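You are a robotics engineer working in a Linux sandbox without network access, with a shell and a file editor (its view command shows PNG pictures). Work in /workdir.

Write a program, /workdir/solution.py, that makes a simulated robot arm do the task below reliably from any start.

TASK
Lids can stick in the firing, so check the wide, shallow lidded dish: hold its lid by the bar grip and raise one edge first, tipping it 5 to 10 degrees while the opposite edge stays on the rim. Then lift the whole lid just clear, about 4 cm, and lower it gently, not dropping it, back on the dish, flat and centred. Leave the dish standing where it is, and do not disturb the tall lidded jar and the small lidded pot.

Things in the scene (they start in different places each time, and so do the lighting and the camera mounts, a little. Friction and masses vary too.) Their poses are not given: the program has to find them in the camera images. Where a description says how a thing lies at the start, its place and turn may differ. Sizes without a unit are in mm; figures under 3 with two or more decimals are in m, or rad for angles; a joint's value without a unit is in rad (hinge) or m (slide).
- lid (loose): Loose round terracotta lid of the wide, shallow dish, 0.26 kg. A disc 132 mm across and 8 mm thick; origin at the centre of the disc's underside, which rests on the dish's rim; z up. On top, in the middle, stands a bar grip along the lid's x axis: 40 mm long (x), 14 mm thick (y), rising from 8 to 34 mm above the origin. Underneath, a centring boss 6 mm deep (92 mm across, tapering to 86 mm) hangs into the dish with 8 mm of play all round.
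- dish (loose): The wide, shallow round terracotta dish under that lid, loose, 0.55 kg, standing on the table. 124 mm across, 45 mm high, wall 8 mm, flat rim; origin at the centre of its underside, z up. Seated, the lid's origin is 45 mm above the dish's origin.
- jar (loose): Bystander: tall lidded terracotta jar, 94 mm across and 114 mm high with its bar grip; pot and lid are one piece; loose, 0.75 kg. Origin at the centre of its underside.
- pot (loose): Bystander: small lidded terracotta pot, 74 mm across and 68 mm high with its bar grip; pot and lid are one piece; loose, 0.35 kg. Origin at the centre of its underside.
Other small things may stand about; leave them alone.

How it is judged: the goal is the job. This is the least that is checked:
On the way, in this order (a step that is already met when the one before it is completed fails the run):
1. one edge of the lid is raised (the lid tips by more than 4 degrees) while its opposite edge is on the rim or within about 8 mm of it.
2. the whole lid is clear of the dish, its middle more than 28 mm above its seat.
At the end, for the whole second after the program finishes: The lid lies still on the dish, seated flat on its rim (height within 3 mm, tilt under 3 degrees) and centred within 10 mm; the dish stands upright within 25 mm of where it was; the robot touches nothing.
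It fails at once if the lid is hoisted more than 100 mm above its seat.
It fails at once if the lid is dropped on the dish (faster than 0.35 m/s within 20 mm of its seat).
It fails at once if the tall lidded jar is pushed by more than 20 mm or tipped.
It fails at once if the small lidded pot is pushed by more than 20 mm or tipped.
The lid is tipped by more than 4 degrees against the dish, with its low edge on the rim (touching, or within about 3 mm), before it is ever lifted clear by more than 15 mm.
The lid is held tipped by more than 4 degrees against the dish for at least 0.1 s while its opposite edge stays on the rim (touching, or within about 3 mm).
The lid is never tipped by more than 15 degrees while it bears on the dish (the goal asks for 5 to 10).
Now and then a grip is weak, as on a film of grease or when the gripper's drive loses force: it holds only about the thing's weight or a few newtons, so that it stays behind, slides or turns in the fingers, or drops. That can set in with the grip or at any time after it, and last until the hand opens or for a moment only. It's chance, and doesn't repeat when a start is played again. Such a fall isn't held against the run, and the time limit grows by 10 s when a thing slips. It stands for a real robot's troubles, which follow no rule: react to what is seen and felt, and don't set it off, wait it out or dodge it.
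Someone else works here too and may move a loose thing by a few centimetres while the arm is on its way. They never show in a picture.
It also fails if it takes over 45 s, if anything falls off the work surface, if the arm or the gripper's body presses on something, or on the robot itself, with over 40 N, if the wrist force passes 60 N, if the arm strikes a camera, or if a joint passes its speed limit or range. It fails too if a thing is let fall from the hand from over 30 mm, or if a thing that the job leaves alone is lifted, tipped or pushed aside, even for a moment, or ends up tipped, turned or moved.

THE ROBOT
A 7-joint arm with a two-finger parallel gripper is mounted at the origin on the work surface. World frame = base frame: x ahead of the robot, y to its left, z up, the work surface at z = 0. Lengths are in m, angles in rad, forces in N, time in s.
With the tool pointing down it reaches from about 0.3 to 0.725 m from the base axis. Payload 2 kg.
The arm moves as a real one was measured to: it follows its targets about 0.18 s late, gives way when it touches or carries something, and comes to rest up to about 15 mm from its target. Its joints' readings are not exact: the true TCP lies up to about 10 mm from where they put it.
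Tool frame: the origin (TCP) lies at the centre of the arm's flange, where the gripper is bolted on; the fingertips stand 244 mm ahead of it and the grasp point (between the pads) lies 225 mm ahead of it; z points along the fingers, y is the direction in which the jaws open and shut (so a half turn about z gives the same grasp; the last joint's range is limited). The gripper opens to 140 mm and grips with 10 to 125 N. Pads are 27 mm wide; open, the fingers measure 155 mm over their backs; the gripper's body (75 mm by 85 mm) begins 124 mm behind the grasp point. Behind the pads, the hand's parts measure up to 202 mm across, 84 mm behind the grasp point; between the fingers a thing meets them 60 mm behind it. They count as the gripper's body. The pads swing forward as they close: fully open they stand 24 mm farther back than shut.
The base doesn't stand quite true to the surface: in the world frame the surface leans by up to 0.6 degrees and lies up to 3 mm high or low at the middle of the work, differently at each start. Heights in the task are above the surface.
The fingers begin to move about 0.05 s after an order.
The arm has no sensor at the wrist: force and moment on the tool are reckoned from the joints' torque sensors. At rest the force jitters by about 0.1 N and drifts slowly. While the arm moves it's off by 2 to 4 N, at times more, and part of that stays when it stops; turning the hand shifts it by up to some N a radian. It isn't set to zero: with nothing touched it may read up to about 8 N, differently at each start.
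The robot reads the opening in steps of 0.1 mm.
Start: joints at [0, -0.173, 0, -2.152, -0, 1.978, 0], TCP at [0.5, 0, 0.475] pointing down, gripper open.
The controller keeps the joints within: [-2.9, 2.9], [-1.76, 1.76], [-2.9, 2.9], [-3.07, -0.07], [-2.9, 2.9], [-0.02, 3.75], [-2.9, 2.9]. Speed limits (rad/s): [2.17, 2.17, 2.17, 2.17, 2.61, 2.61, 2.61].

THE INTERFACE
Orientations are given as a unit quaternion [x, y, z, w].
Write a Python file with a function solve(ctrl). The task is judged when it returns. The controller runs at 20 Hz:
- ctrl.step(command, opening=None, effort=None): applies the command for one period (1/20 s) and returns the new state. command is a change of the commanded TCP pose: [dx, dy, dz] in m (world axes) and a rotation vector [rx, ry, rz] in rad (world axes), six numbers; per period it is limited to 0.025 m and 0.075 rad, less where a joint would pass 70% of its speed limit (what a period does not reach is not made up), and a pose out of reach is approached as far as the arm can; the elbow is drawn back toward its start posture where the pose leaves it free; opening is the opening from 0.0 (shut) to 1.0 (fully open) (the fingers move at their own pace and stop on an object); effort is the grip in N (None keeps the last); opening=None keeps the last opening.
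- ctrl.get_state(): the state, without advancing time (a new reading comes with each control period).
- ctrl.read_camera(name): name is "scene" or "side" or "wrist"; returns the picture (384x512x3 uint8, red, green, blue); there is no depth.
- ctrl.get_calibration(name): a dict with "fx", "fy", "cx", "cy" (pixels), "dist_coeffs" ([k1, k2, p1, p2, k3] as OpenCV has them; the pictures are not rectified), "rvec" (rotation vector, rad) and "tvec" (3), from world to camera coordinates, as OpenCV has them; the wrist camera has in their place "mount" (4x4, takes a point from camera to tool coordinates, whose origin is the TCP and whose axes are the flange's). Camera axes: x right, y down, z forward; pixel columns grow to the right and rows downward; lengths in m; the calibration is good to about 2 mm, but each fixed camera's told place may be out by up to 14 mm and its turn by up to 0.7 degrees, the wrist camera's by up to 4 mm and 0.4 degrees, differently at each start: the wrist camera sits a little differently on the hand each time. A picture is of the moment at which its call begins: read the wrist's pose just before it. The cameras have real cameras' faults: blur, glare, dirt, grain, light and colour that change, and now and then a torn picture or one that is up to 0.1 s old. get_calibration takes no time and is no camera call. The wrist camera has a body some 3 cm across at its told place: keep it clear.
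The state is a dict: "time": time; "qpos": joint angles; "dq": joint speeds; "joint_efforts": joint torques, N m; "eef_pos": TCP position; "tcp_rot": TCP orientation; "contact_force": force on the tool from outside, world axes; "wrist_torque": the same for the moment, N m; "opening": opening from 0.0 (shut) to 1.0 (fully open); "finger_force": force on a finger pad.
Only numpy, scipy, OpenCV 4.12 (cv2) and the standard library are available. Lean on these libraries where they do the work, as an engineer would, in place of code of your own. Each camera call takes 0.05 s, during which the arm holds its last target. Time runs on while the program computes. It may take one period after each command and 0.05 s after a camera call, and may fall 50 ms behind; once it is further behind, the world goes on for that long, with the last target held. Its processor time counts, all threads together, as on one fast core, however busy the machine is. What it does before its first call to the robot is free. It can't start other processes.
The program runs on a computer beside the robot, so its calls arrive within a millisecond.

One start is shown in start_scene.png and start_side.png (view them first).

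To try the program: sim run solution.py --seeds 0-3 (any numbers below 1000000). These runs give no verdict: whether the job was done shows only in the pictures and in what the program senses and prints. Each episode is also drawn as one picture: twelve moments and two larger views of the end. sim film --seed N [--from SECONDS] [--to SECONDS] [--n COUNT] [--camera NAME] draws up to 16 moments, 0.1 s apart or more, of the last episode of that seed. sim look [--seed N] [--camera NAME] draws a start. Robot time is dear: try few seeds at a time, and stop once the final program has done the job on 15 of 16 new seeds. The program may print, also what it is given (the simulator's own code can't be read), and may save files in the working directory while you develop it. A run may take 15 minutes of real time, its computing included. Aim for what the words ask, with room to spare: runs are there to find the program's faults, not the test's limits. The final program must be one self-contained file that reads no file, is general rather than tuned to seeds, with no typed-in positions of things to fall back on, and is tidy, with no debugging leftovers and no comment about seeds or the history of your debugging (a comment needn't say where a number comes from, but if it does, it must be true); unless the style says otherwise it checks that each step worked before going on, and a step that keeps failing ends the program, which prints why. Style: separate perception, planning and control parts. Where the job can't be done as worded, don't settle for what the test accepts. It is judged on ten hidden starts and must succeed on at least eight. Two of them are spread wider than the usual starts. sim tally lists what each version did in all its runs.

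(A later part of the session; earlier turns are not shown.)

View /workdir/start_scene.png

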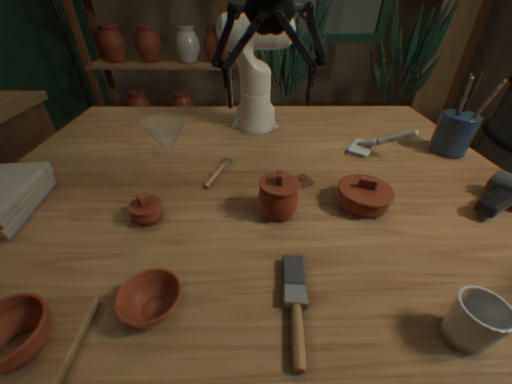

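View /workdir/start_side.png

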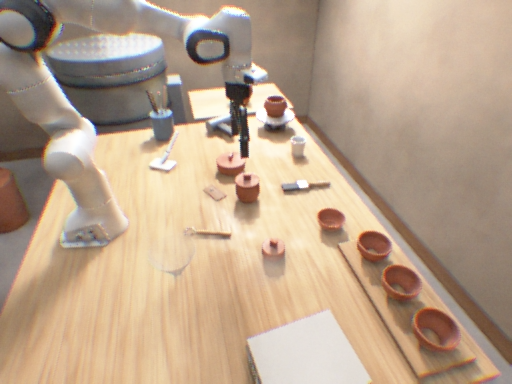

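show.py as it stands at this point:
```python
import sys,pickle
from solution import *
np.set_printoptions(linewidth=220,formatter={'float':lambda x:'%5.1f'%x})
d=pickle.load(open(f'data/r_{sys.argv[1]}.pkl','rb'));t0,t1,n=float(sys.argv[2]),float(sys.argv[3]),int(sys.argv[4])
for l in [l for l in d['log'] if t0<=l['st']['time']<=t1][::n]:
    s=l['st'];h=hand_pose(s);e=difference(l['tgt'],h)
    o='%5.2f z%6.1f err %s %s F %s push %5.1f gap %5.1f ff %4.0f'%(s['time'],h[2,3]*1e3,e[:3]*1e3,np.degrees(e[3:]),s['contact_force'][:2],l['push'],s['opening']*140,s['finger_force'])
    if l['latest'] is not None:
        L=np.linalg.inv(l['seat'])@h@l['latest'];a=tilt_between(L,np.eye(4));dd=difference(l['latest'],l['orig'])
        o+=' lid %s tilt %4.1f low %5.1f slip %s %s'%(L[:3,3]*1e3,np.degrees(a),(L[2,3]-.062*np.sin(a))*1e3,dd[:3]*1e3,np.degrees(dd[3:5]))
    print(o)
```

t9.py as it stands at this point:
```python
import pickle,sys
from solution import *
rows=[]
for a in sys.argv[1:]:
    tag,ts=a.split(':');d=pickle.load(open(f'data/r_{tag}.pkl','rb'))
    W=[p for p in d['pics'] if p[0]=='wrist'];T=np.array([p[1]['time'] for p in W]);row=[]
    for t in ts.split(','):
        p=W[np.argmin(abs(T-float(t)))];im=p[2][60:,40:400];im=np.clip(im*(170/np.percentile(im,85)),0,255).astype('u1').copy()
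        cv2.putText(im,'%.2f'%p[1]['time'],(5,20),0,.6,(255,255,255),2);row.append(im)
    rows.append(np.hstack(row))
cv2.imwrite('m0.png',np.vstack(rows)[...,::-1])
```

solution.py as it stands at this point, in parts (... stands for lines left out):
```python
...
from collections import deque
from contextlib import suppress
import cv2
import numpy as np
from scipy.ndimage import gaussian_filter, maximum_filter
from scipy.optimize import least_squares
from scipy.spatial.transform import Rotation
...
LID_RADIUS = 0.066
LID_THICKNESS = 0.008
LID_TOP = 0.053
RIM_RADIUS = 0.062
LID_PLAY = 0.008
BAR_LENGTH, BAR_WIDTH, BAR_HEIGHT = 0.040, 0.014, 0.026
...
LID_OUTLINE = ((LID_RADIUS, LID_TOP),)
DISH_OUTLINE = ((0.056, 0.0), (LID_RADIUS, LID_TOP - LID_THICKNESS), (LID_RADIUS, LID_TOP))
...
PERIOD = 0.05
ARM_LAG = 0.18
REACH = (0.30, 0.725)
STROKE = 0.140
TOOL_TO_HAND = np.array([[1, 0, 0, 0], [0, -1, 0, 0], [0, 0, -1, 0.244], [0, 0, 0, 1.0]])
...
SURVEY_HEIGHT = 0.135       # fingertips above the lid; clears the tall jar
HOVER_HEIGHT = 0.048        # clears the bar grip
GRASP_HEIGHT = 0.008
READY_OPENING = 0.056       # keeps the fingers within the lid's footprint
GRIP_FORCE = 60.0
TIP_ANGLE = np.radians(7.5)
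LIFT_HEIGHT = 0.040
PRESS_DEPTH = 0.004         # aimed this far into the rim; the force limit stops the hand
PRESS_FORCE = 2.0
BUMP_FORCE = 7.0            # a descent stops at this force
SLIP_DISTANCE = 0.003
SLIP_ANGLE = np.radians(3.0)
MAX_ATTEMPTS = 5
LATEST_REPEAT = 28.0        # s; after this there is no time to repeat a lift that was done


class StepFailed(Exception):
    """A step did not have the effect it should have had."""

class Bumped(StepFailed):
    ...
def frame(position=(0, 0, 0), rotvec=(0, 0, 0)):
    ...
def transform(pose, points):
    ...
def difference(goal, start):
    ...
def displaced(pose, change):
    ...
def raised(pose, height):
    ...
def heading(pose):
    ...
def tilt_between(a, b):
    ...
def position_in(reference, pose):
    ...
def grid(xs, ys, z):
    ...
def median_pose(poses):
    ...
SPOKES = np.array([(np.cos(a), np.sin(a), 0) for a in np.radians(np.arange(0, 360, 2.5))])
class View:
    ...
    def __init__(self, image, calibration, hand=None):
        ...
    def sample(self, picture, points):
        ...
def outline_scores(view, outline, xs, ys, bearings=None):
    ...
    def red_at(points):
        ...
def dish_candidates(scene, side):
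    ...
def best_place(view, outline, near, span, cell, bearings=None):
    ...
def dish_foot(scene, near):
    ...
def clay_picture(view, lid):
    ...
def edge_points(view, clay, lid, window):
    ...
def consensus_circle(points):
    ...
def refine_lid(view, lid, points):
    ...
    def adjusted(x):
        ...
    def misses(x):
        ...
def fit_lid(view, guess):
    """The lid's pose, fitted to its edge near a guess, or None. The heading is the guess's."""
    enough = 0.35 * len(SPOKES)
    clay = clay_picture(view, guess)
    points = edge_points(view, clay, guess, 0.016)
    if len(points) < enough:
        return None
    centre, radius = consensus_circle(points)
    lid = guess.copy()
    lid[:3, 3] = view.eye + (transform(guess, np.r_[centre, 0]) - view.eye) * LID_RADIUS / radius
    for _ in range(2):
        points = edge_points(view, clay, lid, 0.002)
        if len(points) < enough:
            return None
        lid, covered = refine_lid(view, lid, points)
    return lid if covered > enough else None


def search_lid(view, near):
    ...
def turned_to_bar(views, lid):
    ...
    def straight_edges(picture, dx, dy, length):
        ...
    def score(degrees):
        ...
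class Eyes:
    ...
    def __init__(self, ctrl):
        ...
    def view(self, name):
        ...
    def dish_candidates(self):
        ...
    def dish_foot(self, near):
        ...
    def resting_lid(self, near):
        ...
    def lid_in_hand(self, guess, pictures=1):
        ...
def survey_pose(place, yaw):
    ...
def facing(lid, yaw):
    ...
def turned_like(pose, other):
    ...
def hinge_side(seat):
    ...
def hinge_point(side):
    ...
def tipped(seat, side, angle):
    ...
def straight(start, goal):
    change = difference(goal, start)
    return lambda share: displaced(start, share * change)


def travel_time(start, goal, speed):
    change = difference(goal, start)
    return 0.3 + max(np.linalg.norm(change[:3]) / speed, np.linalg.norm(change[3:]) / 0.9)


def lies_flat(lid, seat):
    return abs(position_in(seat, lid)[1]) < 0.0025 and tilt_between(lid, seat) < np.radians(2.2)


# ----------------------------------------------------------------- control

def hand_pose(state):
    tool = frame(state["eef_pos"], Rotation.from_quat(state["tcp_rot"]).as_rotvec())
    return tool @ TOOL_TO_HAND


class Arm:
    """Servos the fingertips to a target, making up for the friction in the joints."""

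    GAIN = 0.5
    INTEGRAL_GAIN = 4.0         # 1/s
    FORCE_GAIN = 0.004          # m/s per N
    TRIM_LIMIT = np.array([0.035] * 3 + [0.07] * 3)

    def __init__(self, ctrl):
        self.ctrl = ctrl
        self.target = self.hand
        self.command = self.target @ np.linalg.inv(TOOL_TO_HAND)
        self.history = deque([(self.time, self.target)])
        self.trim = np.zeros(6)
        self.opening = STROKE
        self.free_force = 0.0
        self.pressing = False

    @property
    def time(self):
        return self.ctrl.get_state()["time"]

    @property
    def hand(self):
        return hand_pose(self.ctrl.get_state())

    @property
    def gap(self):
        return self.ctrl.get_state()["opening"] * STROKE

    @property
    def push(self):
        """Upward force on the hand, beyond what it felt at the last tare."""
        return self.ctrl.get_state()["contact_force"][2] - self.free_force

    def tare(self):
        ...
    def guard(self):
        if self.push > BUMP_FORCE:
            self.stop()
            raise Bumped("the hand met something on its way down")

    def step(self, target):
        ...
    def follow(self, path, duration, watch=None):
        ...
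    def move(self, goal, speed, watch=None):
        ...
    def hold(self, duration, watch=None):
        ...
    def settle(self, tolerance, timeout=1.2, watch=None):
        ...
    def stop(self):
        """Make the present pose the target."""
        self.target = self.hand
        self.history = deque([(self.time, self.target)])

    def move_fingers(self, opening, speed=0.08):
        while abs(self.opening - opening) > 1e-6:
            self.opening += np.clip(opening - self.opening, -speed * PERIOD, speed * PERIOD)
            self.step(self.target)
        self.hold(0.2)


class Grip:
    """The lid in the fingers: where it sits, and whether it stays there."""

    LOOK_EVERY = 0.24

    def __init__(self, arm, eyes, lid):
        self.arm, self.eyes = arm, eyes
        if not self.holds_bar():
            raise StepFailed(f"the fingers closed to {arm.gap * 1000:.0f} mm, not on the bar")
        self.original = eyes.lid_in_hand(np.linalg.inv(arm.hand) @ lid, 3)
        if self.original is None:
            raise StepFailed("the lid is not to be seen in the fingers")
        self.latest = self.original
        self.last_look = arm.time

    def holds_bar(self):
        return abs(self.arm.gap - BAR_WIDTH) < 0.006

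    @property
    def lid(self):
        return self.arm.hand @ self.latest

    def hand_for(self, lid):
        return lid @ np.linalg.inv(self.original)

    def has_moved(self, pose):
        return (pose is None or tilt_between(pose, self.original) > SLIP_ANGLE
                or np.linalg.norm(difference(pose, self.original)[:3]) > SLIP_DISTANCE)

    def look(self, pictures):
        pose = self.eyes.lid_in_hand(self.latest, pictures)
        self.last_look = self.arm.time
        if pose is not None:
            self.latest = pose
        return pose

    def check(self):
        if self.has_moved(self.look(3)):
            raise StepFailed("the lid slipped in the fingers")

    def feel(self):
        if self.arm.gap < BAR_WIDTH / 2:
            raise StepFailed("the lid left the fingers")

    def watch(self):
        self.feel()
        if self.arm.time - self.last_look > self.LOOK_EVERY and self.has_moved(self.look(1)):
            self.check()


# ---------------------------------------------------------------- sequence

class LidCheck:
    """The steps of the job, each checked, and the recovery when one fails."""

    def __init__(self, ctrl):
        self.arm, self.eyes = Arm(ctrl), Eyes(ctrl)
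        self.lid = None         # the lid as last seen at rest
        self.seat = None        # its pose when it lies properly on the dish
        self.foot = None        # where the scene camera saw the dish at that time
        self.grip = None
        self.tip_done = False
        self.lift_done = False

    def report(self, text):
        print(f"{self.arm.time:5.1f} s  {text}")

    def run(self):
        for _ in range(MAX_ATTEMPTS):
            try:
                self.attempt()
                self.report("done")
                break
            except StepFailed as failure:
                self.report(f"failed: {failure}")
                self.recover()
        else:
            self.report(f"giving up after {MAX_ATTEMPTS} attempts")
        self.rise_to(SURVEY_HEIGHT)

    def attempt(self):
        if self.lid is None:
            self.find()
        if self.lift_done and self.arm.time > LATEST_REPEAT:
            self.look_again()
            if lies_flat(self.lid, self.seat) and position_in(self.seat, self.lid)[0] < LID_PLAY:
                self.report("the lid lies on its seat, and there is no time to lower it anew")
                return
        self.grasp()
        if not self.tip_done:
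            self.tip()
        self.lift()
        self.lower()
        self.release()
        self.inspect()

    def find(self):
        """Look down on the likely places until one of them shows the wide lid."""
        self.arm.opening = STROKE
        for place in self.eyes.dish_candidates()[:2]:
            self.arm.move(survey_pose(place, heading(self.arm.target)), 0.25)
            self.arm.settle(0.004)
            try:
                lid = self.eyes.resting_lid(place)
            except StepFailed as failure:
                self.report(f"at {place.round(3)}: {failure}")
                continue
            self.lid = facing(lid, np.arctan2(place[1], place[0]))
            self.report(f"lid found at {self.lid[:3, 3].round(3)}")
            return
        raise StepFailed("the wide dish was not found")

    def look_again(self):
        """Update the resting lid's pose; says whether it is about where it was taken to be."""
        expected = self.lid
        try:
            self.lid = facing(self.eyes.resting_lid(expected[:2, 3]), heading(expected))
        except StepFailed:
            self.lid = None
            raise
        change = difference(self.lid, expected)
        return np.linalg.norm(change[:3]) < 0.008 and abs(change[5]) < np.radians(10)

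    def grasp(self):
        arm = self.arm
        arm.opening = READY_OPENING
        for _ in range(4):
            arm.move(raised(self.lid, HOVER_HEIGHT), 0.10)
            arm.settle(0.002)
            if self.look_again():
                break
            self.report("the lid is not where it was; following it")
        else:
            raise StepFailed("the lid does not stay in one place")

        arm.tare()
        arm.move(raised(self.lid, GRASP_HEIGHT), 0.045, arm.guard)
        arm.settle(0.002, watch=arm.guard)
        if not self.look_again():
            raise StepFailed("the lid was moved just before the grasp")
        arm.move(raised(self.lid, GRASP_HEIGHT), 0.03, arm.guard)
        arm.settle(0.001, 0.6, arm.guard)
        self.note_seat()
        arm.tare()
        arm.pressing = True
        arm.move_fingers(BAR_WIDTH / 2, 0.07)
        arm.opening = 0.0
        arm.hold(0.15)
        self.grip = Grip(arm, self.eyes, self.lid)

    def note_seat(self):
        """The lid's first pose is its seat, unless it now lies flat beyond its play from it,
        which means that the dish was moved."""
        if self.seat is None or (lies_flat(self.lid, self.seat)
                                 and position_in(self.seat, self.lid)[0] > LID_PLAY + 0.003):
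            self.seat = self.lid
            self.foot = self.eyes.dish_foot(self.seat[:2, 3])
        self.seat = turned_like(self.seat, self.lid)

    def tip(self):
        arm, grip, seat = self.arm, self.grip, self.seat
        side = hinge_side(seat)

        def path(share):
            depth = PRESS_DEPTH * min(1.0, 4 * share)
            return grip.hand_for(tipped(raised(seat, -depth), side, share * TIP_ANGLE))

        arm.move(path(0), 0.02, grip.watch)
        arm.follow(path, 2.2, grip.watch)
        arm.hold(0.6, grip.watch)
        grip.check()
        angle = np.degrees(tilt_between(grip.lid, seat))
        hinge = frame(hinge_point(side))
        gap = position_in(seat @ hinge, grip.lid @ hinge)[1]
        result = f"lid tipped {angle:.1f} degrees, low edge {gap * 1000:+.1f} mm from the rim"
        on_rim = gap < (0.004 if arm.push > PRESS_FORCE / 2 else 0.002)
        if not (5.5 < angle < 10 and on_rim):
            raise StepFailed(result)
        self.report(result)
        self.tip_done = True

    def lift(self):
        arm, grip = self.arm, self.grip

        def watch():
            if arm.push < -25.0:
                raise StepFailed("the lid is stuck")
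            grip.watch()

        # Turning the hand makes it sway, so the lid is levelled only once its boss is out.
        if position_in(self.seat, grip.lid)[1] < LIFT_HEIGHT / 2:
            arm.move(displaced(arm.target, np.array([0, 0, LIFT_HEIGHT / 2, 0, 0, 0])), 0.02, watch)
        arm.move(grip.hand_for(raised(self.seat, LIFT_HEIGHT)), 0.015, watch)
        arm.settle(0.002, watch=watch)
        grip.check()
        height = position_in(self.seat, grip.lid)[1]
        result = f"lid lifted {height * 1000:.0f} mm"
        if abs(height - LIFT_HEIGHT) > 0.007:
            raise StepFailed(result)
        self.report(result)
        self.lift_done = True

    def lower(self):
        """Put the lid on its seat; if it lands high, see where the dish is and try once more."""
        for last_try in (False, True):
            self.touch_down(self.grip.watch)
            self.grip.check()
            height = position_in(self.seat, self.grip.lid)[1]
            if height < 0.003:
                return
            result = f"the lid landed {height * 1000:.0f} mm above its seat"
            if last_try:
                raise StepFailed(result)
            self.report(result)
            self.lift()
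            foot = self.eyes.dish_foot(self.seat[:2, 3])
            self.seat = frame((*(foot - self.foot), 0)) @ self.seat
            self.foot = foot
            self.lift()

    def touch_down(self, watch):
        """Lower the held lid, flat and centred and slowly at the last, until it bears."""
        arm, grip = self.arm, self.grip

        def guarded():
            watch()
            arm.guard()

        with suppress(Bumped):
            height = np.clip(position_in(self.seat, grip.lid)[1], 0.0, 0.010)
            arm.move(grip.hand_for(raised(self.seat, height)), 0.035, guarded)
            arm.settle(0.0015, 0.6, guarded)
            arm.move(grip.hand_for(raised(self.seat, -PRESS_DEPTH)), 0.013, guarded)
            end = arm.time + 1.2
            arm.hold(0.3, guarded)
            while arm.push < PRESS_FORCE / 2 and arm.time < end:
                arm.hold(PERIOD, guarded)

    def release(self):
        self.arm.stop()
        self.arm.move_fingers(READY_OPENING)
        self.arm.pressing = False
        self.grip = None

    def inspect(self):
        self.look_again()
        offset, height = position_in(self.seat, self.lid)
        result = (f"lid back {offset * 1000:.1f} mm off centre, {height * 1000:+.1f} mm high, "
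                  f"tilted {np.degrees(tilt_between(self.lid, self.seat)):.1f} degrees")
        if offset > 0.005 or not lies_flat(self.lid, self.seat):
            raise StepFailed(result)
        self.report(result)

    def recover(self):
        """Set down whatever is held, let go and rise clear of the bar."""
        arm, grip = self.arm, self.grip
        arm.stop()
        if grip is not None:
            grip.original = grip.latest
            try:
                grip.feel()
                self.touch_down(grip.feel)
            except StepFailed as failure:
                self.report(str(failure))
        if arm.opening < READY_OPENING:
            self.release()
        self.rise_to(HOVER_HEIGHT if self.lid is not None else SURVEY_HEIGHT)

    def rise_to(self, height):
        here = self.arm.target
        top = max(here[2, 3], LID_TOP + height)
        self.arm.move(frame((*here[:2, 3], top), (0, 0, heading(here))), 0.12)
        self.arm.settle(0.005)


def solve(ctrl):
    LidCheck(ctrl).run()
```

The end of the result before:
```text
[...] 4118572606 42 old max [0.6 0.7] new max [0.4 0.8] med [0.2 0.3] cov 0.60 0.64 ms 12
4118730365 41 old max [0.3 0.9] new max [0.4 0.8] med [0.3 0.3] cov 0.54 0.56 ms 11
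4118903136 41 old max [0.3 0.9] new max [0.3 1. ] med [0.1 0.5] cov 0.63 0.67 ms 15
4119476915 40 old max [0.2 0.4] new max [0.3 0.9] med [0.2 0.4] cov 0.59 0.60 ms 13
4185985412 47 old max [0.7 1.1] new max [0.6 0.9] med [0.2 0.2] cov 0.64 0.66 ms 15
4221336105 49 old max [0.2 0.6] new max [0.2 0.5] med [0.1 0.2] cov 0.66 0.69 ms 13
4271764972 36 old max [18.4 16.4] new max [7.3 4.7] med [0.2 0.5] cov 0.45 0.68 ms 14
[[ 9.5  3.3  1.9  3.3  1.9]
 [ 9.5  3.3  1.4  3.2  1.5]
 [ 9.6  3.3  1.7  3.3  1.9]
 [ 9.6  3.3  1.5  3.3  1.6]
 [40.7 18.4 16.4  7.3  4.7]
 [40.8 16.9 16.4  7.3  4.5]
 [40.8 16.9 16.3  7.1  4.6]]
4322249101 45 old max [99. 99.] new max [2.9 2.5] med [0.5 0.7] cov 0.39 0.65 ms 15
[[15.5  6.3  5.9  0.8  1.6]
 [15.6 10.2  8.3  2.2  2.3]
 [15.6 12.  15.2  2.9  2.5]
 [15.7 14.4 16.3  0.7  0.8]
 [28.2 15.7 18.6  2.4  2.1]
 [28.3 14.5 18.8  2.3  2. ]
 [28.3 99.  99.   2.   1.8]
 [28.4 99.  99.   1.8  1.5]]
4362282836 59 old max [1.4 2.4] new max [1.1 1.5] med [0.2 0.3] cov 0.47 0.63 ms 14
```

```bash
cd /workdir; python3 - <<'E'
s=open('solution.py').read()
def rep(a,b):
    global s
    assert s.count(a)==1,a
    s=s.replace(a,b)
rep("enough = 0.35 *","enough = 0.3 *")
rep("SLIP_DISTANCE = 0.003\nSLIP_ANGLE = np.radians(3.0)\nMAX_ATTEMPTS = 5","SLIP_DISTANCE = 0.0035\nSLIP_ANGLE = np.radians(3.5)\nMAX_ATTEMPTS = 7")
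rep("""    change = difference(goal, start)
    return 0.3 + max(np.linalg.norm(change[:3]) / speed, np.linalg.norm(change[3:]) / 0.9)
""","""    \"\"\"Time for a move; leaning the hand counts by how far it swings the wrist.\"\"\"
    change = difference(goal, start)
    way = max(np.linalg.norm(change[:3]), 0.3 * np.linalg.norm(change[3:5]))
    return 0.3 + max(way / speed, abs(change[5]) / 0.9)


def lined_up(hand, lid):
    \"\"\"Whether the ready fingers would straddle the bar if the hand went straight down.\"\"\"
    turn = heading(np.linalg.inv(lid) @ hand)
    return position_in(lid, hand)[0] < 0.008 and abs(turn) < np.radians(12)
""")
rep("""    @property
    def push(self):""","""    @property
    def squeeze(self):
        return self.ctrl.get_state()["finger_force"]

    @property
    def push(self):""")
a=s.index("class Grip:")
s=s[:a]+'''class Grip:
    """The lid in the fingers: where it sits, and whether it stays there."""

    LOOK_EVERY = 0.24

    def __init__(self, arm, eyes, lid):
        self.arm, self.eyes = arm, eyes
        if abs(arm.gap - BAR_WIDTH) > 0.006:
            raise StepFailed(f"the fingers closed to {arm.gap * 1000:.0f} mm, not on the bar")
        self.latest = np.linalg.inv(arm.hand) @ lid
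        if self.look(3) is None:
            raise StepFailed("the lid is not to be seen in the fingers")
        self.rebase()

    @property
    def lid(self):
        return self.arm.hand @ self.latest

    def rebase(self):
        """Plan moves, and judge slips, from where the lid now sits in the fingers."""
        self.base = self.latest

    def hand_for(self, lid):
        return lid @ np.linalg.inv(self.base)

    def look(self, pictures):
        pose = self.eyes.lid_in_hand(self.latest, pictures)
        self.last_look = self.arm.time
        if pose is not None:
            self.latest = pose
        return pose

    def has_moved(self, pose):
        return (pose is None or tilt_between(pose, self.base) > SLIP_ANGLE
                or np.linalg.norm(difference(pose, self.base)[:3]) > SLIP_DISTANCE)

    def check_place(self):
        if self.has_moved(self.look(3)):
            raise StepFailed("the lid slipped in the fingers")

    def check_present(self):
        if self.arm.gap < BAR_WIDTH / 2:
            raise StepFailed("the lid left the fingers")

    def watch_slip(self):
        self.check_present()
        if self.arm.time - self.last_look > self.LOOK_EVERY and self.has_moved(self.look(1)):
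            self.check_place()

    def watch(self):
        if self.arm.squeeze < GRIP_FORCE / 2:
            raise StepFailed(f"the grip has weakened to {self.arm.squeeze:.0f} N")
        self.watch_slip()


# ---------------------------------------------------------------- sequence

class LidCheck:
    """The steps of the job, each checked, and the recovery when one fails."""

    def __init__(self, ctrl):
        self.arm, self.eyes = Arm(ctrl), Eyes(ctrl)
        self.lid = None         # the lid as last seen at rest
        self.seat = None        # its pose when it lies properly on the dish
        self.foot = None        # where the scene camera saw the dish at that time
        self.grip = None
        self.tip_done = False
        self.lift_done = False

    def report(self, text):
        print(f"{self.arm.time:5.1f} s  {text}")

    def run(self):
        for _ in range(MAX_ATTEMPTS):
            try:
                self.attempt()
                self.report("done")
                break
            except StepFailed as failure:
                self.report(f"failed: {failure}")
                self.let_go()
        else:
            self.report(f"giving up after {MAX_ATTEMPTS} attempts")
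        self.rise_to(SURVEY_HEIGHT)

    def attempt(self):
        if self.lid is None:
            self.find()
        else:
            self.look_again()
        if self.lift_done and self.arm.time > LATEST_REPEAT and is_seated(self.lid, self.seat):
            self.report("the lid lies on its seat, and there is no time to lower it anew")
            return
        self.approach()
        self.grasp()
        if not self.tip_done:
            self.tip()
        self.lift()
        self.lower()
        self.release()
        self.inspect()

    def find(self):
        """Look down on the likely places until one of them shows the wide lid."""
        arm = self.arm
        if arm.target[2, 3] < LID_TOP + SURVEY_HEIGHT:
            self.rise_to(SURVEY_HEIGHT)
        arm.opening = STROKE
        for place in self.eyes.dish_candidates()[:2]:
            arm.move(survey_pose(place, heading(arm.target)), 0.25)
            arm.settle(0.004)
            try:
                lid = self.eyes.resting_lid(place)
            except StepFailed as failure:
                self.report(f"at {place.round(3)}: {failure}")
                continue
            self.lid = facing(lid, np.arctan2(place[1], place[0]))
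            self.report(f"lid found at {self.lid[:3, 3].round(3)}")
            return
        raise StepFailed("the wide dish was not found")

    def look_again(self):
        """Measure the resting lid anew. If it is not seen, the next attempt searches for it."""
        last, self.lid = self.lid, None
        self.lid = facing(self.eyes.resting_lid(last[:2, 3]), heading(last))

    def approach(self):
        """Bring the open fingers down around the bar, looking again after each move."""
        arm = self.arm
        arm.opening = READY_OPENING
        for _ in range(6):
            height = position_in(self.lid, arm.hand)[1]
            if not lined_up(arm.hand, self.lid) or height > HOVER_HEIGHT + 0.015:
                if height < HOVER_HEIGHT - 0.010:
                    self.rise_to(HOVER_HEIGHT + 0.005)
                arm.move(raised(self.lid, HOVER_HEIGHT), 0.10)
                arm.settle(0.003)
            elif height > GRASP_HEIGHT + 0.006:
                arm.tare()
                arm.move(raised(self.lid, GRASP_HEIGHT), 0.045, arm.guard)
                arm.settle(0.002, watch=arm.guard)
            else:
                return
            self.look_again()
        raise StepFailed("the fingers did not get around the bar")

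    def grasp(self):
        arm = self.arm
        arm.move(raised(self.lid, GRASP_HEIGHT), 0.03, arm.guard)
        arm.settle(0.001, 0.6, arm.guard)
        self.note_seat()
        arm.tare()
        arm.pressing = True
        arm.move_fingers(0.0)
        self.grip = Grip(arm, self.eyes, self.lid)
        self.grip.watch()

    def note_seat(self):
        """The lid's first pose is its seat, unless it now lies flat beyond its play from it,
        which means that the dish was moved."""
        if self.seat is None or (lies_flat(self.lid, self.seat)
                                 and position_in(self.seat, self.lid)[0] > LID_PLAY + 0.003):
            self.seat = self.lid
            self.foot = self.eyes.dish_foot(self.seat[:2, 3])
        self.seat = turned_like(self.seat, self.lid)

    def tip(self):
        """Raise one edge of the lid while the other bears lightly on the rim."""
        arm, grip, seat = self.arm, self.grip, self.seat
        side = hinge_side(seat)

        def path(share):
            depth = PRESS_DEPTH * min(1.0, 4 * share)
            return grip.hand_for(tipped(raised(seat, -depth), side, share * TIP_ANGLE))

        arm.move(path(0), 0.02, grip.watch)
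        arm.follow(path, 2.2, grip.watch)
        arm.hold(0.6, grip.watch)
        grip.check_place()
        angle = np.degrees(tilt_between(grip.lid, seat))
        hinge = frame(hinge_point(side))
        gap = position_in(seat @ hinge, grip.lid @ hinge)[1]
        on_rim = gap < (0.004 if arm.push > PRESS_FORCE / 2 else 0.002)
        result = f"lid tipped {angle:.1f} degrees, low edge {gap * 1000:+.1f} mm from the rim"
        if not (5.5 < angle < 10 and on_rim):
            raise StepFailed(result)
        self.report(result)
        self.tip_done = True

    def lift(self):
        arm, grip = self.arm, self.grip

        def watch():
            if arm.push < -STUCK_FORCE:
                raise StepFailed("the lid is stuck")
            grip.watch()

        # Leaning the hand makes it sway, so the lid is levelled only once its boss is out.
        if position_in(self.seat, grip.lid)[1] < LIFT_HEIGHT / 2:
            arm.move(frame((0, 0, LIFT_HEIGHT / 2)) @ arm.target, 0.02, watch)
        arm.move(grip.hand_for(raised(self.seat, LIFT_HEIGHT)), 0.023, watch)
        arm.settle(0.002, watch=watch)
        grip.check_place()
        grip.rebase()
        height = position_in(self.seat, grip.lid)[1]
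        result = f"lid lifted {height * 1000:.0f} mm"
        if abs(height - LIFT_HEIGHT) > 0.007:
            raise StepFailed(result)
        self.report(result)
        self.lift_done = True

    def lower(self):
        """Put the lid on its seat; if it lands high, see where the dish is and try once more."""
        for last_try in (False, True):
            self.touch_down(self.grip.watch_slip)
            self.grip.check_place()
            height = position_in(self.seat, self.grip.lid)[1]
            if height < 0.003:
                return
            result = f"the lid landed {height * 1000:.0f} mm above its seat"
            if last_try:
                raise StepFailed(result)
            self.report(result)
            self.lift()
            foot = self.eyes.dish_foot(self.seat[:2, 3])
            self.seat = frame((*(foot - self.foot), 0)) @ self.seat
            self.foot = foot
            self.lift()

    def touch_down(self, watch):
        """Lower the held lid, flat and centred and slowly at the last, until it bears."""
        arm, grip = self.arm, self.grip

        def guarded():
            watch()
            arm.guard()

        with suppress(Bumped):
            height = np.clip(position_in(self.seat, grip.lid)[1], 0.0, 0.010)
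            arm.move(grip.hand_for(raised(self.seat, height)), 0.035, guarded)
            arm.settle(0.0015, 0.6, guarded)
            arm.move(grip.hand_for(raised(self.seat, -PRESS_DEPTH)), 0.013, guarded)
            end = arm.time + 1.2
            arm.hold(0.3, guarded)
            while arm.push < PRESS_FORCE / 2 and arm.time < end:
                arm.hold(PERIOD, guarded)

    def release(self):
        self.arm.stop()
        self.arm.move_fingers(READY_OPENING)
        self.arm.pressing = False
        self.grip = None

    def inspect(self):
        self.look_again()
        offset, height = position_in(self.seat, self.lid)
        result = (f"lid back {offset * 1000:.1f} mm off its seat, {height * 1000:+.1f} mm high, "
                  f"tilted {np.degrees(tilt_between(self.lid, self.seat)):.1f} degrees")
        if not is_seated(self.lid, self.seat):
            raise StepFailed(result)
        self.report(result)

    def let_go(self):
        """After a failed step: set the lid down if it is held off its seat, then open."""
        arm, grip = self.arm, self.grip
        arm.stop()
        if grip is not None:
            grip.look(2)
            grip.rebase()
            if not lies_flat(grip.lid, self.seat):
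                try:
                    grip.check_present()
                    self.touch_down(grip.check_present)
                except StepFailed as failure:
                    self.report(str(failure))
        if arm.opening < READY_OPENING:
            self.release()

    def rise_to(self, height):
        here = self.arm.target
        upright = frame((*here[:2, 3], LID_TOP + height), (0, 0, heading(here)))
        self.arm.move(upright, 0.10)
        self.arm.settle(0.005)


def solve(ctrl):
    LidCheck(ctrl).run()
'''
rep("""np.radians(2.2)
""","""np.radians(2.2)


def is_seated(lid, seat):
    return lies_flat(lid, seat) and position_in(seat, lid)[0] < 0.005
""")
rep("SLIP_DISTANCE = 0.0035","STUCK_FORCE = 25.0          # a lift stops at this force\nSLIP_DISTANCE = 0.0035")
rep("self.hold(0.2)\n\n\nclass Grip","self.hold(0.25)\n\n\nclass Grip")
rep("        self.target = self.hand\n        self.command = self.target @ np.linalg.inv(TOOL_TO_HAND)\n        self.history = deque([(self.time, self.target)])\n","        self.stop()\n        self.command = self.target @ np.linalg.inv(TOOL_TO_HAND)\n")
open('solution.py','w').write(s)
E
sed -i 's/grip.original/grip.base/' wrap.py
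for x in B:35 C:32 D:33 A:36; do cat solution.py wrap.py inj${x%:*}.py > dev${x%:*}.py; sim run dev${x%:*}.py --seeds ${x#*:}; done
```

```text
seed 35: ran (32.45 s, 0.5 s of it while the program computed)
  peaks (forces smoothed over 0.04 s; joint_speed as a share of its limit): {'wrist_N': 8.59, 'joint_speed': 0.24}
  printed:
    tag 4530300202
      2.8 s  lid found at [ 0.513 -0.212  0.052]
     10.6 s  failed: the grip has weakened to 0 N
     20.7 s  lid tipped 8.3 degrees, low edge +0.1 mm from the rim
     24.5 s  lid lifted 40 mm
     29.4 s  lid back 2.0 mm off its seat, +0.3 mm high, tilted 0.3 degrees
     29.4 s  done
seed 35 drawn, picture: /workdir/pics/film_32_35.png
1 run
seed 32: stopped at 45.00 s: out of time (45.0 s, 1.07 s of it while the program computed)
  peaks (forces smoothed over 0.04 s; joint_speed as a share of its limit): {'wrist_N': 6.19, 'joint_speed': 0.38}
  printed:
    tag 4566360376
      2.0 s  lid found at [ 0.605 -0.097  0.059]
     11.3 s  lid tipped 6.7 degrees, low edge -0.9 mm from the rim
     15.1 s  lid lifted 40 mm
     18.1 s  failed: the lid slipped in the fingers
     35.5 s  failed: the fingers did not get around the bar
seed 32 drawn, picture: /workdir/pics/film_33_32.png
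1 run
seed 33: stopped at 36.01 s: the program stopped with an error, or used up its computing time (36.01 s, 0.51 s of it while the program computed)
  peaks (forces smoothed over 0.04 s; joint_speed as a share of its limit): {'wrist_N': 9.77, 'joint_speed': 0.4}
  printed:
    Traceback (most recent call last):
      File "/workdir/devD.py", line 841, in solve
        _pk.dump(dict(log=r.log,pics=r.pics,cal={n:ctrl.get_calibration(n) for n in('scene','side','wrist')}),open(f'/workdir/data/r_{tag}.pkl','wb'))
        ~~~~~~~~^^^^^^^^^^^^^^^^^^^^^^^^^^^^^^^^^^^^^^^^^^^^^^^^^^^^^^^^^^^^^^^^^^^^^^^^^^^^^^^^^^^^^^^^^^^^^^^^^^^^^^^^^^^^^^^^^^^^^^^^^^^^^^^^^^^^^^
    OSError: [Errno 27] File too large
    tag 4614316425
      2.2 s  lid found at [ 0.442 -0.154  0.056]
     11.5 s  lid tipped 6.8 degrees, low edge -0.8 mm from the rim
     12.8 s  failed: the lid slipped in the fingers
     12.9 s  the lid left the fingers
     22.0 s  lid lifted 40 mm
    true seat [ 0.4439026  -0.15262432  0.05525616]
     25.4 s  the lid landed 7 mm above its seat
     28.1 s  lid lifted 42 mm
     29.8 s  lid lifted 41 mm
    new seat [ 0.4439026  -0.15062432  0.05525616]
     34.3 s  lid back 0.7 mm off its seat, +0.3 mm high, tilted 0.4 degrees
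     34.3 s  done
seed 33 drawn, picture: /workdir/pics/film_34_33.png
1 run
seed 36: ran (30.48 s, 0.43 s of it while the program computed)
  peaks (forces smoothed over 0.04 s; joint_speed as a share of its limit): {'wrist_N': 5.42, 'joint_speed': 0.43}
  printed:
    tag 4657179182
      3.1 s  lid found at [0.593 0.358 0.055]
     12.9 s  lid tipped 7.2 degrees, low edge +0.9 mm from the rim
     13.0 s  failed: the grip has weakened to 1 N
     22.8 s  lid lifted 40 mm
     27.4 s  lid back 1.7 mm off its seat, +0.0 mm high, tilted 0.1 degrees
     27.4 s  done
seed 36 drawn, picture: /workdir/pics/film_35_36.png
1 run
```

```bash
cd /workdir; ls -la data | tail -5; python3 show.py 4530300202 10.3 21 5; python3 show.py 4657179182 12.8 20 5; sim film --seed 32 --from 17 --to 36 --n 16 --camera wrist
```

```text
-rw-r--r-- 1 agent agent  3540869 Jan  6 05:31 start_1799213471047.pkl
-rw-r--r-- 1 agent agent  3540869 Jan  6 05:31 start_1799213474504.pkl
-rw-r--r-- 1 agent agent  3540869 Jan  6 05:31 start_1799213474635.pkl
-rw-r--r-- 1 agent agent  3540869 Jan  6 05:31 start_1799213474792.pkl
-rw-r--r-- 1 agent agent  3540869 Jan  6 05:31 start_1799213474832.pkl
10.30 z  61.4 err [  0.1  -0.9  -4.2] [ -1.1  -0.1  -0.3] F [ -2.6   0.1] push   3.6 gap  11.3 ff   60 lid [  0.3   1.4   3.2] tilt  1.6 low   1.4 slip [ -0.0   0.0  -0.0] [  0.1   0.2]
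10.70 z  60.2 err [  0.0   0.3   2.4] [  0.7   0.3   0.1] F [ -2.7   0.7] push   0.7 gap  18.9 ff    0 lid [  0.2   0.6  -6.4] tilt  4.6 low -11.3 slip [  0.0   0.0   0.0] [  0.0   0.0]
10.95 z  64.0 err [  0.7  -0.6  -0.7] [  1.3   0.5   0.4] F [ -0.0   1.0] push  -0.2 gap  18.9 ff    0 lid [ -0.2   1.1  -2.5] tilt  4.5 low  -7.4 slip [  0.0   0.0   0.0] [  0.0   0.0]
11.20 z  67.2 err [  3.7  -1.7  -2.2] [  1.2   0.3   0.7] F [ -0.7  -0.6] push   0.7 gap  18.9 ff    0 lid [ -2.8   2.7   0.7] tilt  2.7 low  -2.3 slip [  0.0   0.0   0.0] [  0.0   0.0]
11.45 z  71.8 err [  4.0  -0.4  -5.4] [  0.6   0.1   0.2] F [ -2.7  -0.1] push   0.4 gap  18.9 ff    0 lid [ -3.7   1.3   5.3] tilt  0.9 low   4.4 slip [  0.0   0.0   0.0] [  0.0   0.0]
11.70 z  68.7 err [  0.5   0.3  -2.1] [  0.0  -0.0  -0.0] F [ -1.8  -0.9] push   1.3 gap  18.9 ff    0 lid [ -0.5  -0.2   2.1] tilt  0.0 low   2.1 slip [  0.0   0.0   0.0] [  0.0   0.0]
11.95 z  65.8 err [  0.1   0.3   0.2] [ -0.1  -0.2  -0.1] F [ -1.0   0.4] push   2.4 gap  18.9 ff    0 lid [ -0.2  -0.2  -0.8] tilt  0.3 low  -1.1 slip [  0.0   0.0   0.0] [  0.0   0.0]
12.20 z  65.9 err [ -0.0   0.3  -2.2] [ -0.1  -0.2  -0.1] F [ -0.7   0.3] push   2.3 gap  18.9 ff    0 lid [ -0.1  -0.3  -0.7] tilt  0.2 low  -1.0 slip [  0.0   0.0   0.0] [  0.0   0.0]
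12.45 z  65.6 err [  0.1   0.2  -3.0] [ -0.1  -0.2  -0.1] F [ -1.0   1.7] push   2.6 gap  18.9 ff    0 lid [ -0.2  -0.2  -1.0] tilt  0.3 low  -1.3 slip [  0.0   0.0   0.0] [  0.0   0.0]
12.70 z  65.3 err [  0.2   0.2  -2.7] [ -0.1  -0.3  -0.1] F [ -1.1   0.7] push   2.9 gap  18.9 ff    0 lid [ -0.3  -0.1  -1.3] tilt  0.3 low  -1.6 slip [  0.0   0.0   0.0] [  0.0   0.0]
12.95 z  65.4 err [ -0.2   0.1  -0.1] [  0.0   0.0   0.0] F [ -0.7  -0.1] push   3.2 gap  18.9 ff    0 lid [ -0.1  -0.3  -1.2] tilt  0.3 low  -1.5 slip [  0.0   0.0   0.0] [  0.0   0.0]
13.20 z  65.6 err [ -0.4   0.1  -0.3] [  0.0   0.1  -0.0] F [ -1.5  -0.2] push   2.2 gap  35.8 ff    0 lid [  0.1  -0.4  -1.0] tilt  0.2 low  -1.3 slip [  0.0   0.0   0.0] [  0.0   0.0]
13.45 z  65.7 err [ -0.6   0.2  -0.4] [  0.0   0.1  -0.0] F [ -1.7  -0.4] push   1.4 gap  55.8 ff    0 lid [  0.2  -0.6  -0.9] tilt  0.2 low  -1.1 slip [  0.0   0.0   0.0] [  0.0   0.0]
13.70 z  65.7 err [ -0.6   0.2  -0.4] [  0.0   0.1   0.0] F [ -1.7  -0.6] push   1.4 gap  56.0 ff    0 lid [  0.2  -0.6  -0.9] tilt  0.2 low  -1.1 slip [  0.0   0.0   0.0] [  0.0   0.0]
14.17 z  65.7 err [ -0.6   0.2  -0.4] [  0.0   0.1  -0.0] F [ -1.6  -0.5] push  -0.3 gap  56.0 ff    0
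14.42 z  65.6 err [ -1.6   0.5  -3.6] [ -0.4   0.8   1.4] F [ -1.4  -1.8] push  -0.3 gap  56.0 ff    0
14.67 z  62.8 err [ -0.4  -3.7  -3.8] [ -0.9   0.8   1.1] F [ -0.3  -1.3] push   0.6 gap  56.0 ff    0
14.92 z  57.4 err [  2.3  -2.1   1.7] [ -0.3  -0.1  -0.2] F [ -0.9   0.5] push  -0.3 gap  56.0 ff    0
15.38 z  59.7 err [ -1.9   0.1  -0.6] [ -0.1   0.2  -0.4] F [ -1.3   0.6] push  -0.7 gap  56.0 ff    0
15.63 z  58.9 err [  0.6  -0.7   0.5] [ -0.2   0.2  -2.0] F [ -0.9  -0.4] push  -0.8 gap  56.0 ff    0
15.88 z  59.5 err [  0.6   0.0  -0.1] [ -0.2   0.1  -0.5] F [ -1.8  -0.3] push  -0.5 gap  56.0 ff    0
16.13 z  59.5 err [ -0.2   0.1  -0.0] [ -0.0  -0.0   0.0] F [ -1.4  -0.8] push  -0.1 gap  56.0 ff    0
16.38 z  59.2 err [ -0.2  -0.1   0.2] [ -0.0  -0.1   0.0] F [ -1.7  -0.0] push  -0.6 gap  36.2 ff    0
16.63 z  59.3 err [ -0.2   0.1   0.1] [ -0.0  -0.1  -0.0] F [ -1.3  -0.1] push  -0.4 gap  16.2 ff    0
16.88 z  59.8 err [ -0.3   0.2  -0.3] [  0.0  -0.1   0.0] F [ -1.3   1.0] push   0.5 gap  11.3 ff   59
17.28 z  59.8 err [ -0.3   0.2  -0.3] [  0.0  -0.1   0.0] F [ -1.0   0.8] push   0.3 gap  11.3 ff   59 lid [ -0.5   3.3   0.9] tilt  0.4 low   0.4 slip [  0.0   0.0   0.0] [  0.0   0.0]
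17.58 z  59.8 err [  0.7  -1.4  -0.5] [ -0.0  -0.3   0.0] F [ -0.8   0.8] push   0.5 gap  11.3 ff   59 lid [ -0.5   3.3   0.9] tilt  0.4 low   0.5 slip [  0.1  -0.0   0.0] [  0.0  -0.1]
17.88 z  59.8 err [  1.7  -2.8  -0.7] [ -0.1  -0.4   0.0] F [ -0.8   2.6] push   0.3 gap  11.3 ff   59 lid [ -0.6   3.1   1.3] tilt  1.0 low   0.3 slip [  0.1  -0.0   0.5] [  0.5   0.3]
18.18 z  59.9 err [  0.9  -1.4  -1.3] [ -0.5  -0.4   0.1] F [ -1.2   2.7] push   2.2 gap  11.3 ff   60 lid [ -0.4   1.7   1.1] tilt  0.5 low   0.6 slip [ -0.0   0.0   0.2] [  0.1   0.2]
18.48 z  60.4 err [ -2.0   2.1  -3.0] [ -0.5  -0.4  -0.0] F [ -3.9   1.8] push   8.5 gap  11.3 ff   60 lid [  1.1  -2.3   1.0] tilt  1.0 low  -0.1 slip [ -0.0   0.1  -0.3] [ -0.1  -0.0]
18.78 z  62.5 err [ -2.6   2.0  -4.2] [ -0.2  -0.4  -0.1] F [ -3.1   1.6] push   4.2 gap  11.3 ff   60 lid [  1.7  -2.2   3.3] tilt  2.2 low   1.0 slip [ -0.1   0.1  -0.0] [  0.5  -0.1]
19.08 z  64.7 err [ -2.5   1.8  -4.7] [ -0.1   0.1   0.0] F [ -2.6   0.3] push   4.1 gap  11.3 ff   60 lid [  1.7  -1.7   4.9] tilt  5.0 low  -0.5 slip [ -0.1   0.3  -0.5] [ -0.5  -0.5]
19.38 z  66.4 err [ -2.6   1.7  -4.9] [ -0.1   0.1   0.1] F [ -1.7   0.8] push   2.1 gap  11.3 ff   60 lid [  1.7  -1.2   6.8] tilt  6.7 low  -0.4 slip [ -0.2   0.3  -0.3] [ -0.7  -0.5]
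19.68 z  67.7 err [ -2.6   1.6  -5.1] [  0.0   0.3   0.1] F [ -1.0   0.9] push   4.4 gap  11.3 ff   60 lid [  1.7  -0.5   8.6] tilt  8.5 low  -0.6 slip [ -0.3   0.7   0.2] [ -1.4  -0.2]
19.98 z  68.3 err [ -2.4   1.4  -5.2] [  0.1   0.3   0.1] F [  0.1   0.7] push   2.7 gap  11.3 ff   60 lid [  1.6  -0.2   8.9] tilt  9.4 low  -1.3 slip [ -0.2   0.6  -0.2] [ -1.7  -0.3]
20.28 z  68.2 err [ -1.9   1.0  -5.1] [  0.1   0.3   0.1] F [  0.7  -0.1] push   3.5 gap  11.3 ff   60 lid [  1.3   0.3   8.7] tilt  9.2 low  -1.2 slip [ -0.2   0.5  -0.3] [ -1.4  -0.3]
20.58 z  68.2 err [ -1.8   0.9  -5.0] [  0.1   0.3   0.1] F [  1.1   0.2] push   3.7 gap  11.3 ff   60 lid [  1.3   0.2   8.9] tilt  8.3 low  -0.0 slip [ -0.1   0.3  -0.0] [ -0.5  -0.3]
20.98 z  68.1 err [ -1.5   0.7  -3.7] [  0.1   0.3   0.1] F [  1.4   0.1] push   2.5 gap  11.3 ff   60 lid [  1.1   0.5   9.0] tilt  8.3 low   0.0 slip [ -0.2   0.3   0.0] [ -0.5  -0.3]
12.91 z  70.9 err [ -0.3  -1.9  -4.6] [ -0.2   0.2   0.1] F [ -0.7   4.6] push   3.5 gap  11.2 ff   60 lid [  1.8   2.3   8.6] tilt  7.2 low   0.8 slip [ -0.0   0.2  -0.0] [  0.4  -0.3]
13.26 z  69.9 err [  0.2   3.8   0.3] [  0.4   0.3   0.0] F [ -0.8   0.9] push  -1.0 gap  15.2 ff    5 lid [ -1.9   0.8   5.1] tilt  3.0 low   1.9 slip [  0.0   0.0   0.0] [  0.0   0.0]
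13.51 z  70.0 err [  1.2   3.1  -1.0] [  0.8   1.6   0.1] F [ -0.7   1.2] push  -1.6 gap  15.2 ff    5 lid [ -2.5   0.4   5.2] tilt  3.0 low   1.9 slip [  0.0   0.0   0.0] [  0.0   0.0]
13.76 z  70.1 err [  3.6   6.8  -2.2] [  0.9   1.3   0.8] F [ -1.1   1.3] push  -1.9 gap  15.2 ff    1 lid [ -7.6  -0.2   5.2] tilt  1.6 low   3.5 slip [  0.0   0.0   0.0] [  0.0   0.0]
14.01 z  68.6 err [ -0.1   5.5  -0.8] [  0.4  -0.0   0.3] F [ -2.7   0.7] push   0.4 gap  15.2 ff    4 lid [ -4.9  -2.7   3.7] tilt  0.4 low   3.3 slip [  0.0   0.0   0.0] [  0.0   0.0]
14.26 z  68.6 err [ -1.2   1.1  -0.7] [  0.2  -0.0  -0.1] F [ -1.4  -0.3] push  -0.8 gap  15.2 ff    2 lid [ -0.5  -1.6   3.8] tilt  0.2 low   3.6 slip [  0.0   0.0   0.0] [  0.0   0.0]
14.51 z  68.3 err [ -0.3  -0.1  -1.1] [  0.1  -0.1  -0.2] F [ -1.4  -1.2] push   0.2 gap  15.2 ff    3 lid [  0.2  -0.3   3.6] tilt  0.2 low   3.4 slip [  0.0   0.0   0.0] [  0.0   0.0]
14.76 z  67.7 err [ -0.1  -0.0  -3.1] [  0.1  -0.2  -0.1] F [ -1.2  -1.3] push   3.1 gap  15.2 ff    4 lid [  0.0  -0.2   3.0] tilt  0.2 low   2.8 slip [  0.0   0.0   0.0] [  0.0   0.0]
15.01 z  67.6 err [ -0.1  -0.1  -6.0] [  0.1  -0.2  -0.1] F [ -1.4  -2.0] push   2.9 gap  15.2 ff    4 lid [  0.0  -0.1   2.9] tilt  0.2 low   2.7 slip [  0.0   0.0   0.0] [  0.0   0.0]
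15.26 z  67.6 err [ -0.1  -0.1  -6.9] [  0.1  -0.2  -0.1] F [ -2.4  -2.4] push   4.6 gap  15.2 ff    4 lid [  0.1  -0.2   2.9] tilt  0.2 low   2.7 slip [  0.0   0.0   0.0] [  0.0   0.0]
15.51 z  67.6 err [  0.0  -0.0   0.0] [ -0.0  -0.0  -0.0] F [ -2.9  -2.8] push   5.7 gap  15.2 ff    4 lid [  0.1  -0.2   2.8] tilt  0.2 low   2.6 slip [  0.0   0.0   0.0] [  0.0   0.0]
15.76 z  67.7 err [ -0.1  -0.4  -0.1] [ -0.1   0.0   0.0] F [ -1.5  -0.1] push   0.7 gap  19.8 ff    0 lid [  0.5  -0.1   3.0] tilt  0.1 low   2.8 slip [  0.0   0.0   0.0] [  0.0   0.0]
16.01 z  67.9 err [ -0.4  -1.0  -0.3] [ -0.2   0.1   0.0] F [ -1.6   1.0] push   0.5 gap  39.8 ff    0 lid [  1.2  -0.1   3.1] tilt  0.1 low   3.0 slip [  0.0   0.0   0.0] [  0.0   0.0]
16.26 z  67.9 err [ -0.4  -1.0  -0.3] [ -0.2   0.1   0.0] F [ -2.2   1.1] push   0.6 gap  56.0 ff    0 lid [  1.2  -0.1   3.2] tilt  0.1 low   3.0 slip [  0.0   0.0   0.0] [  0.0   0.0]
16.73 z  67.9 err [ -0.4  -1.0  -0.3] [ -0.2   0.1   0.0] F [ -1.8   0.3] push   0.9 gap  56.0 ff    0
16.98 z  67.9 err [ -0.6  -0.8  -0.8] [  0.2   0.5   0.1] F [ -2.0   0.3] push   0.7 gap  56.0 ff    0
17.23 z  67.2 err [  0.0   0.3  -1.4] [  0.4   1.0   0.3] F [ -0.1   1.6] push  -0.5 gap  56.0 ff    0
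17.48 z  65.5 err [  1.0   3.4  -1.2] [  0.5   0.6   0.2] F [ -2.0   1.1] push   0.8 gap  56.0 ff    0
17.73 z  63.4 err [ -0.2   0.4  -0.2] [  0.3   0.4   0.0] F [ -1.8   1.5] push   1.1 gap  56.0 ff    0
17.98 z  61.8 err [ -0.6  -0.5   0.8] [  0.1   0.0  -0.0] F [ -1.6   0.7] push  -0.0 gap  56.0 ff    0
18.23 z  62.3 err [ -1.0  -0.3   0.3] [ -0.1  -0.1  -0.0] F [ -1.7   0.6] push  -0.5 gap  56.0 ff    0
18.48 z  62.3 err [ -0.4  -1.3   0.3] [ -0.1  -0.1  -0.1] F [  0.2   0.9] push   0.8 gap  56.0 ff    0
18.73 z  62.3 err [ -0.4  -1.3   0.3] [ -0.1  -0.1  -0.1] F [ -0.2   0.6] push   0.6 gap  56.0 ff    0
18.98 z  62.3 err [ -0.4  -1.3   0.3] [ -0.1  -0.1  -0.1] F [ -0.4   0.1] push   0.1 gap  44.2 ff    0
19.23 z  62.3 err [ -0.5  -1.2   0.3] [ -0.1  -0.1  -0.1] F [ -0.8   0.1] push  -0.3 gap  24.2 ff    0
19.48 z  62.9 err [ -1.2  -0.5  -0.2] [ -0.1  -0.1  -0.0] F [ -1.5   0.5] push   0.3 gap  11.2 ff   60
19.73 z  62.8 err [ -1.2  -0.5  -0.2] [ -0.1  -0.1  -0.0] F [ -1.0   0.3] push  -1.5 gap  11.2 ff   60
picture: /workdir/pics/part_1_32.png
```

View /workdir/pics/part_1_32.png

```bash
cd /workdir; ls -la data/r_4566* data/r_4614*; python3 t9.py 4530300202:9.3,10.3,10.55,10.6,14 4530300202:17.1,17.9,19.6,20,20.6  4657179182:12.8,13,13.05,16.5,16.6
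```

View /workdir/m0.png

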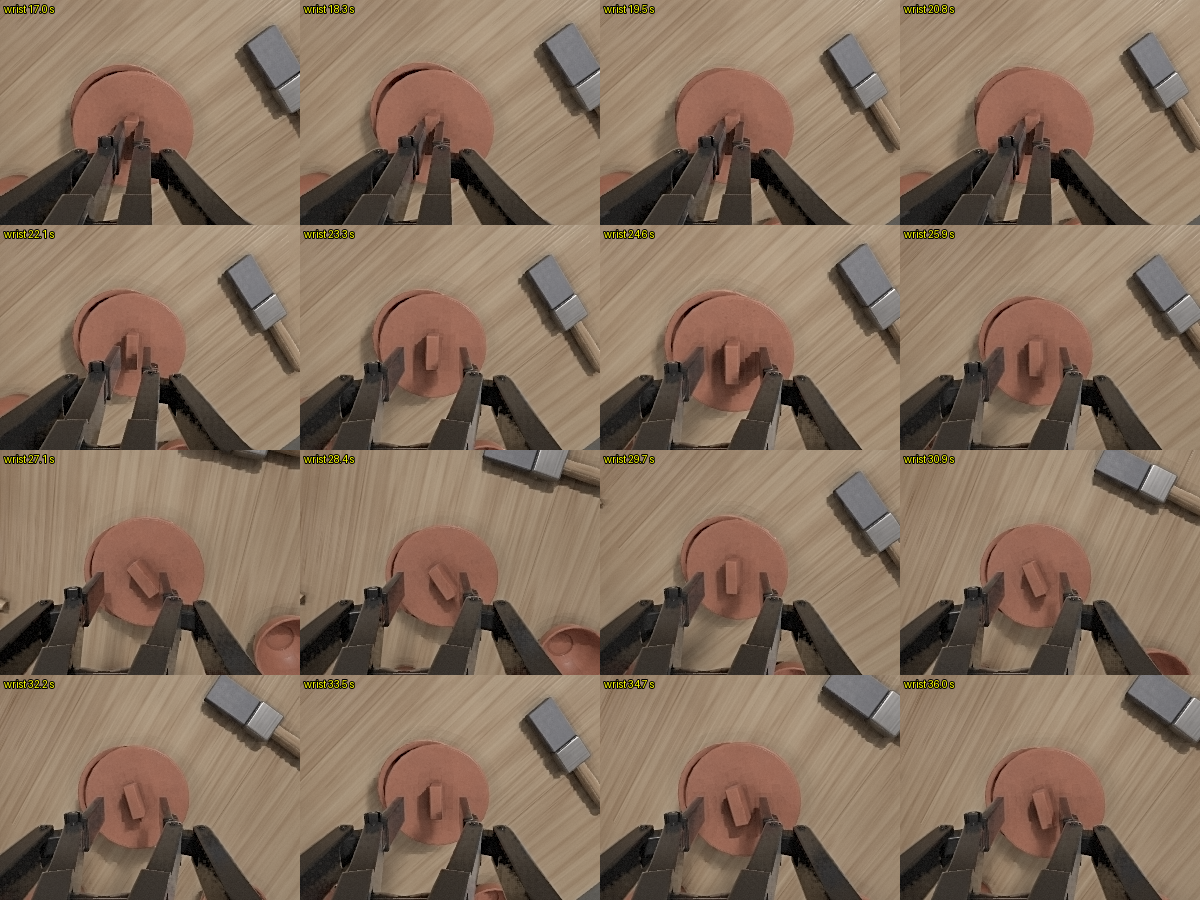

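```text
-rw-r--r-- 1 agent agent 67108864 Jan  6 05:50 data/r_4614316425.pkl
ls: cannot access 'data/r_4566*': No such file or directory
```

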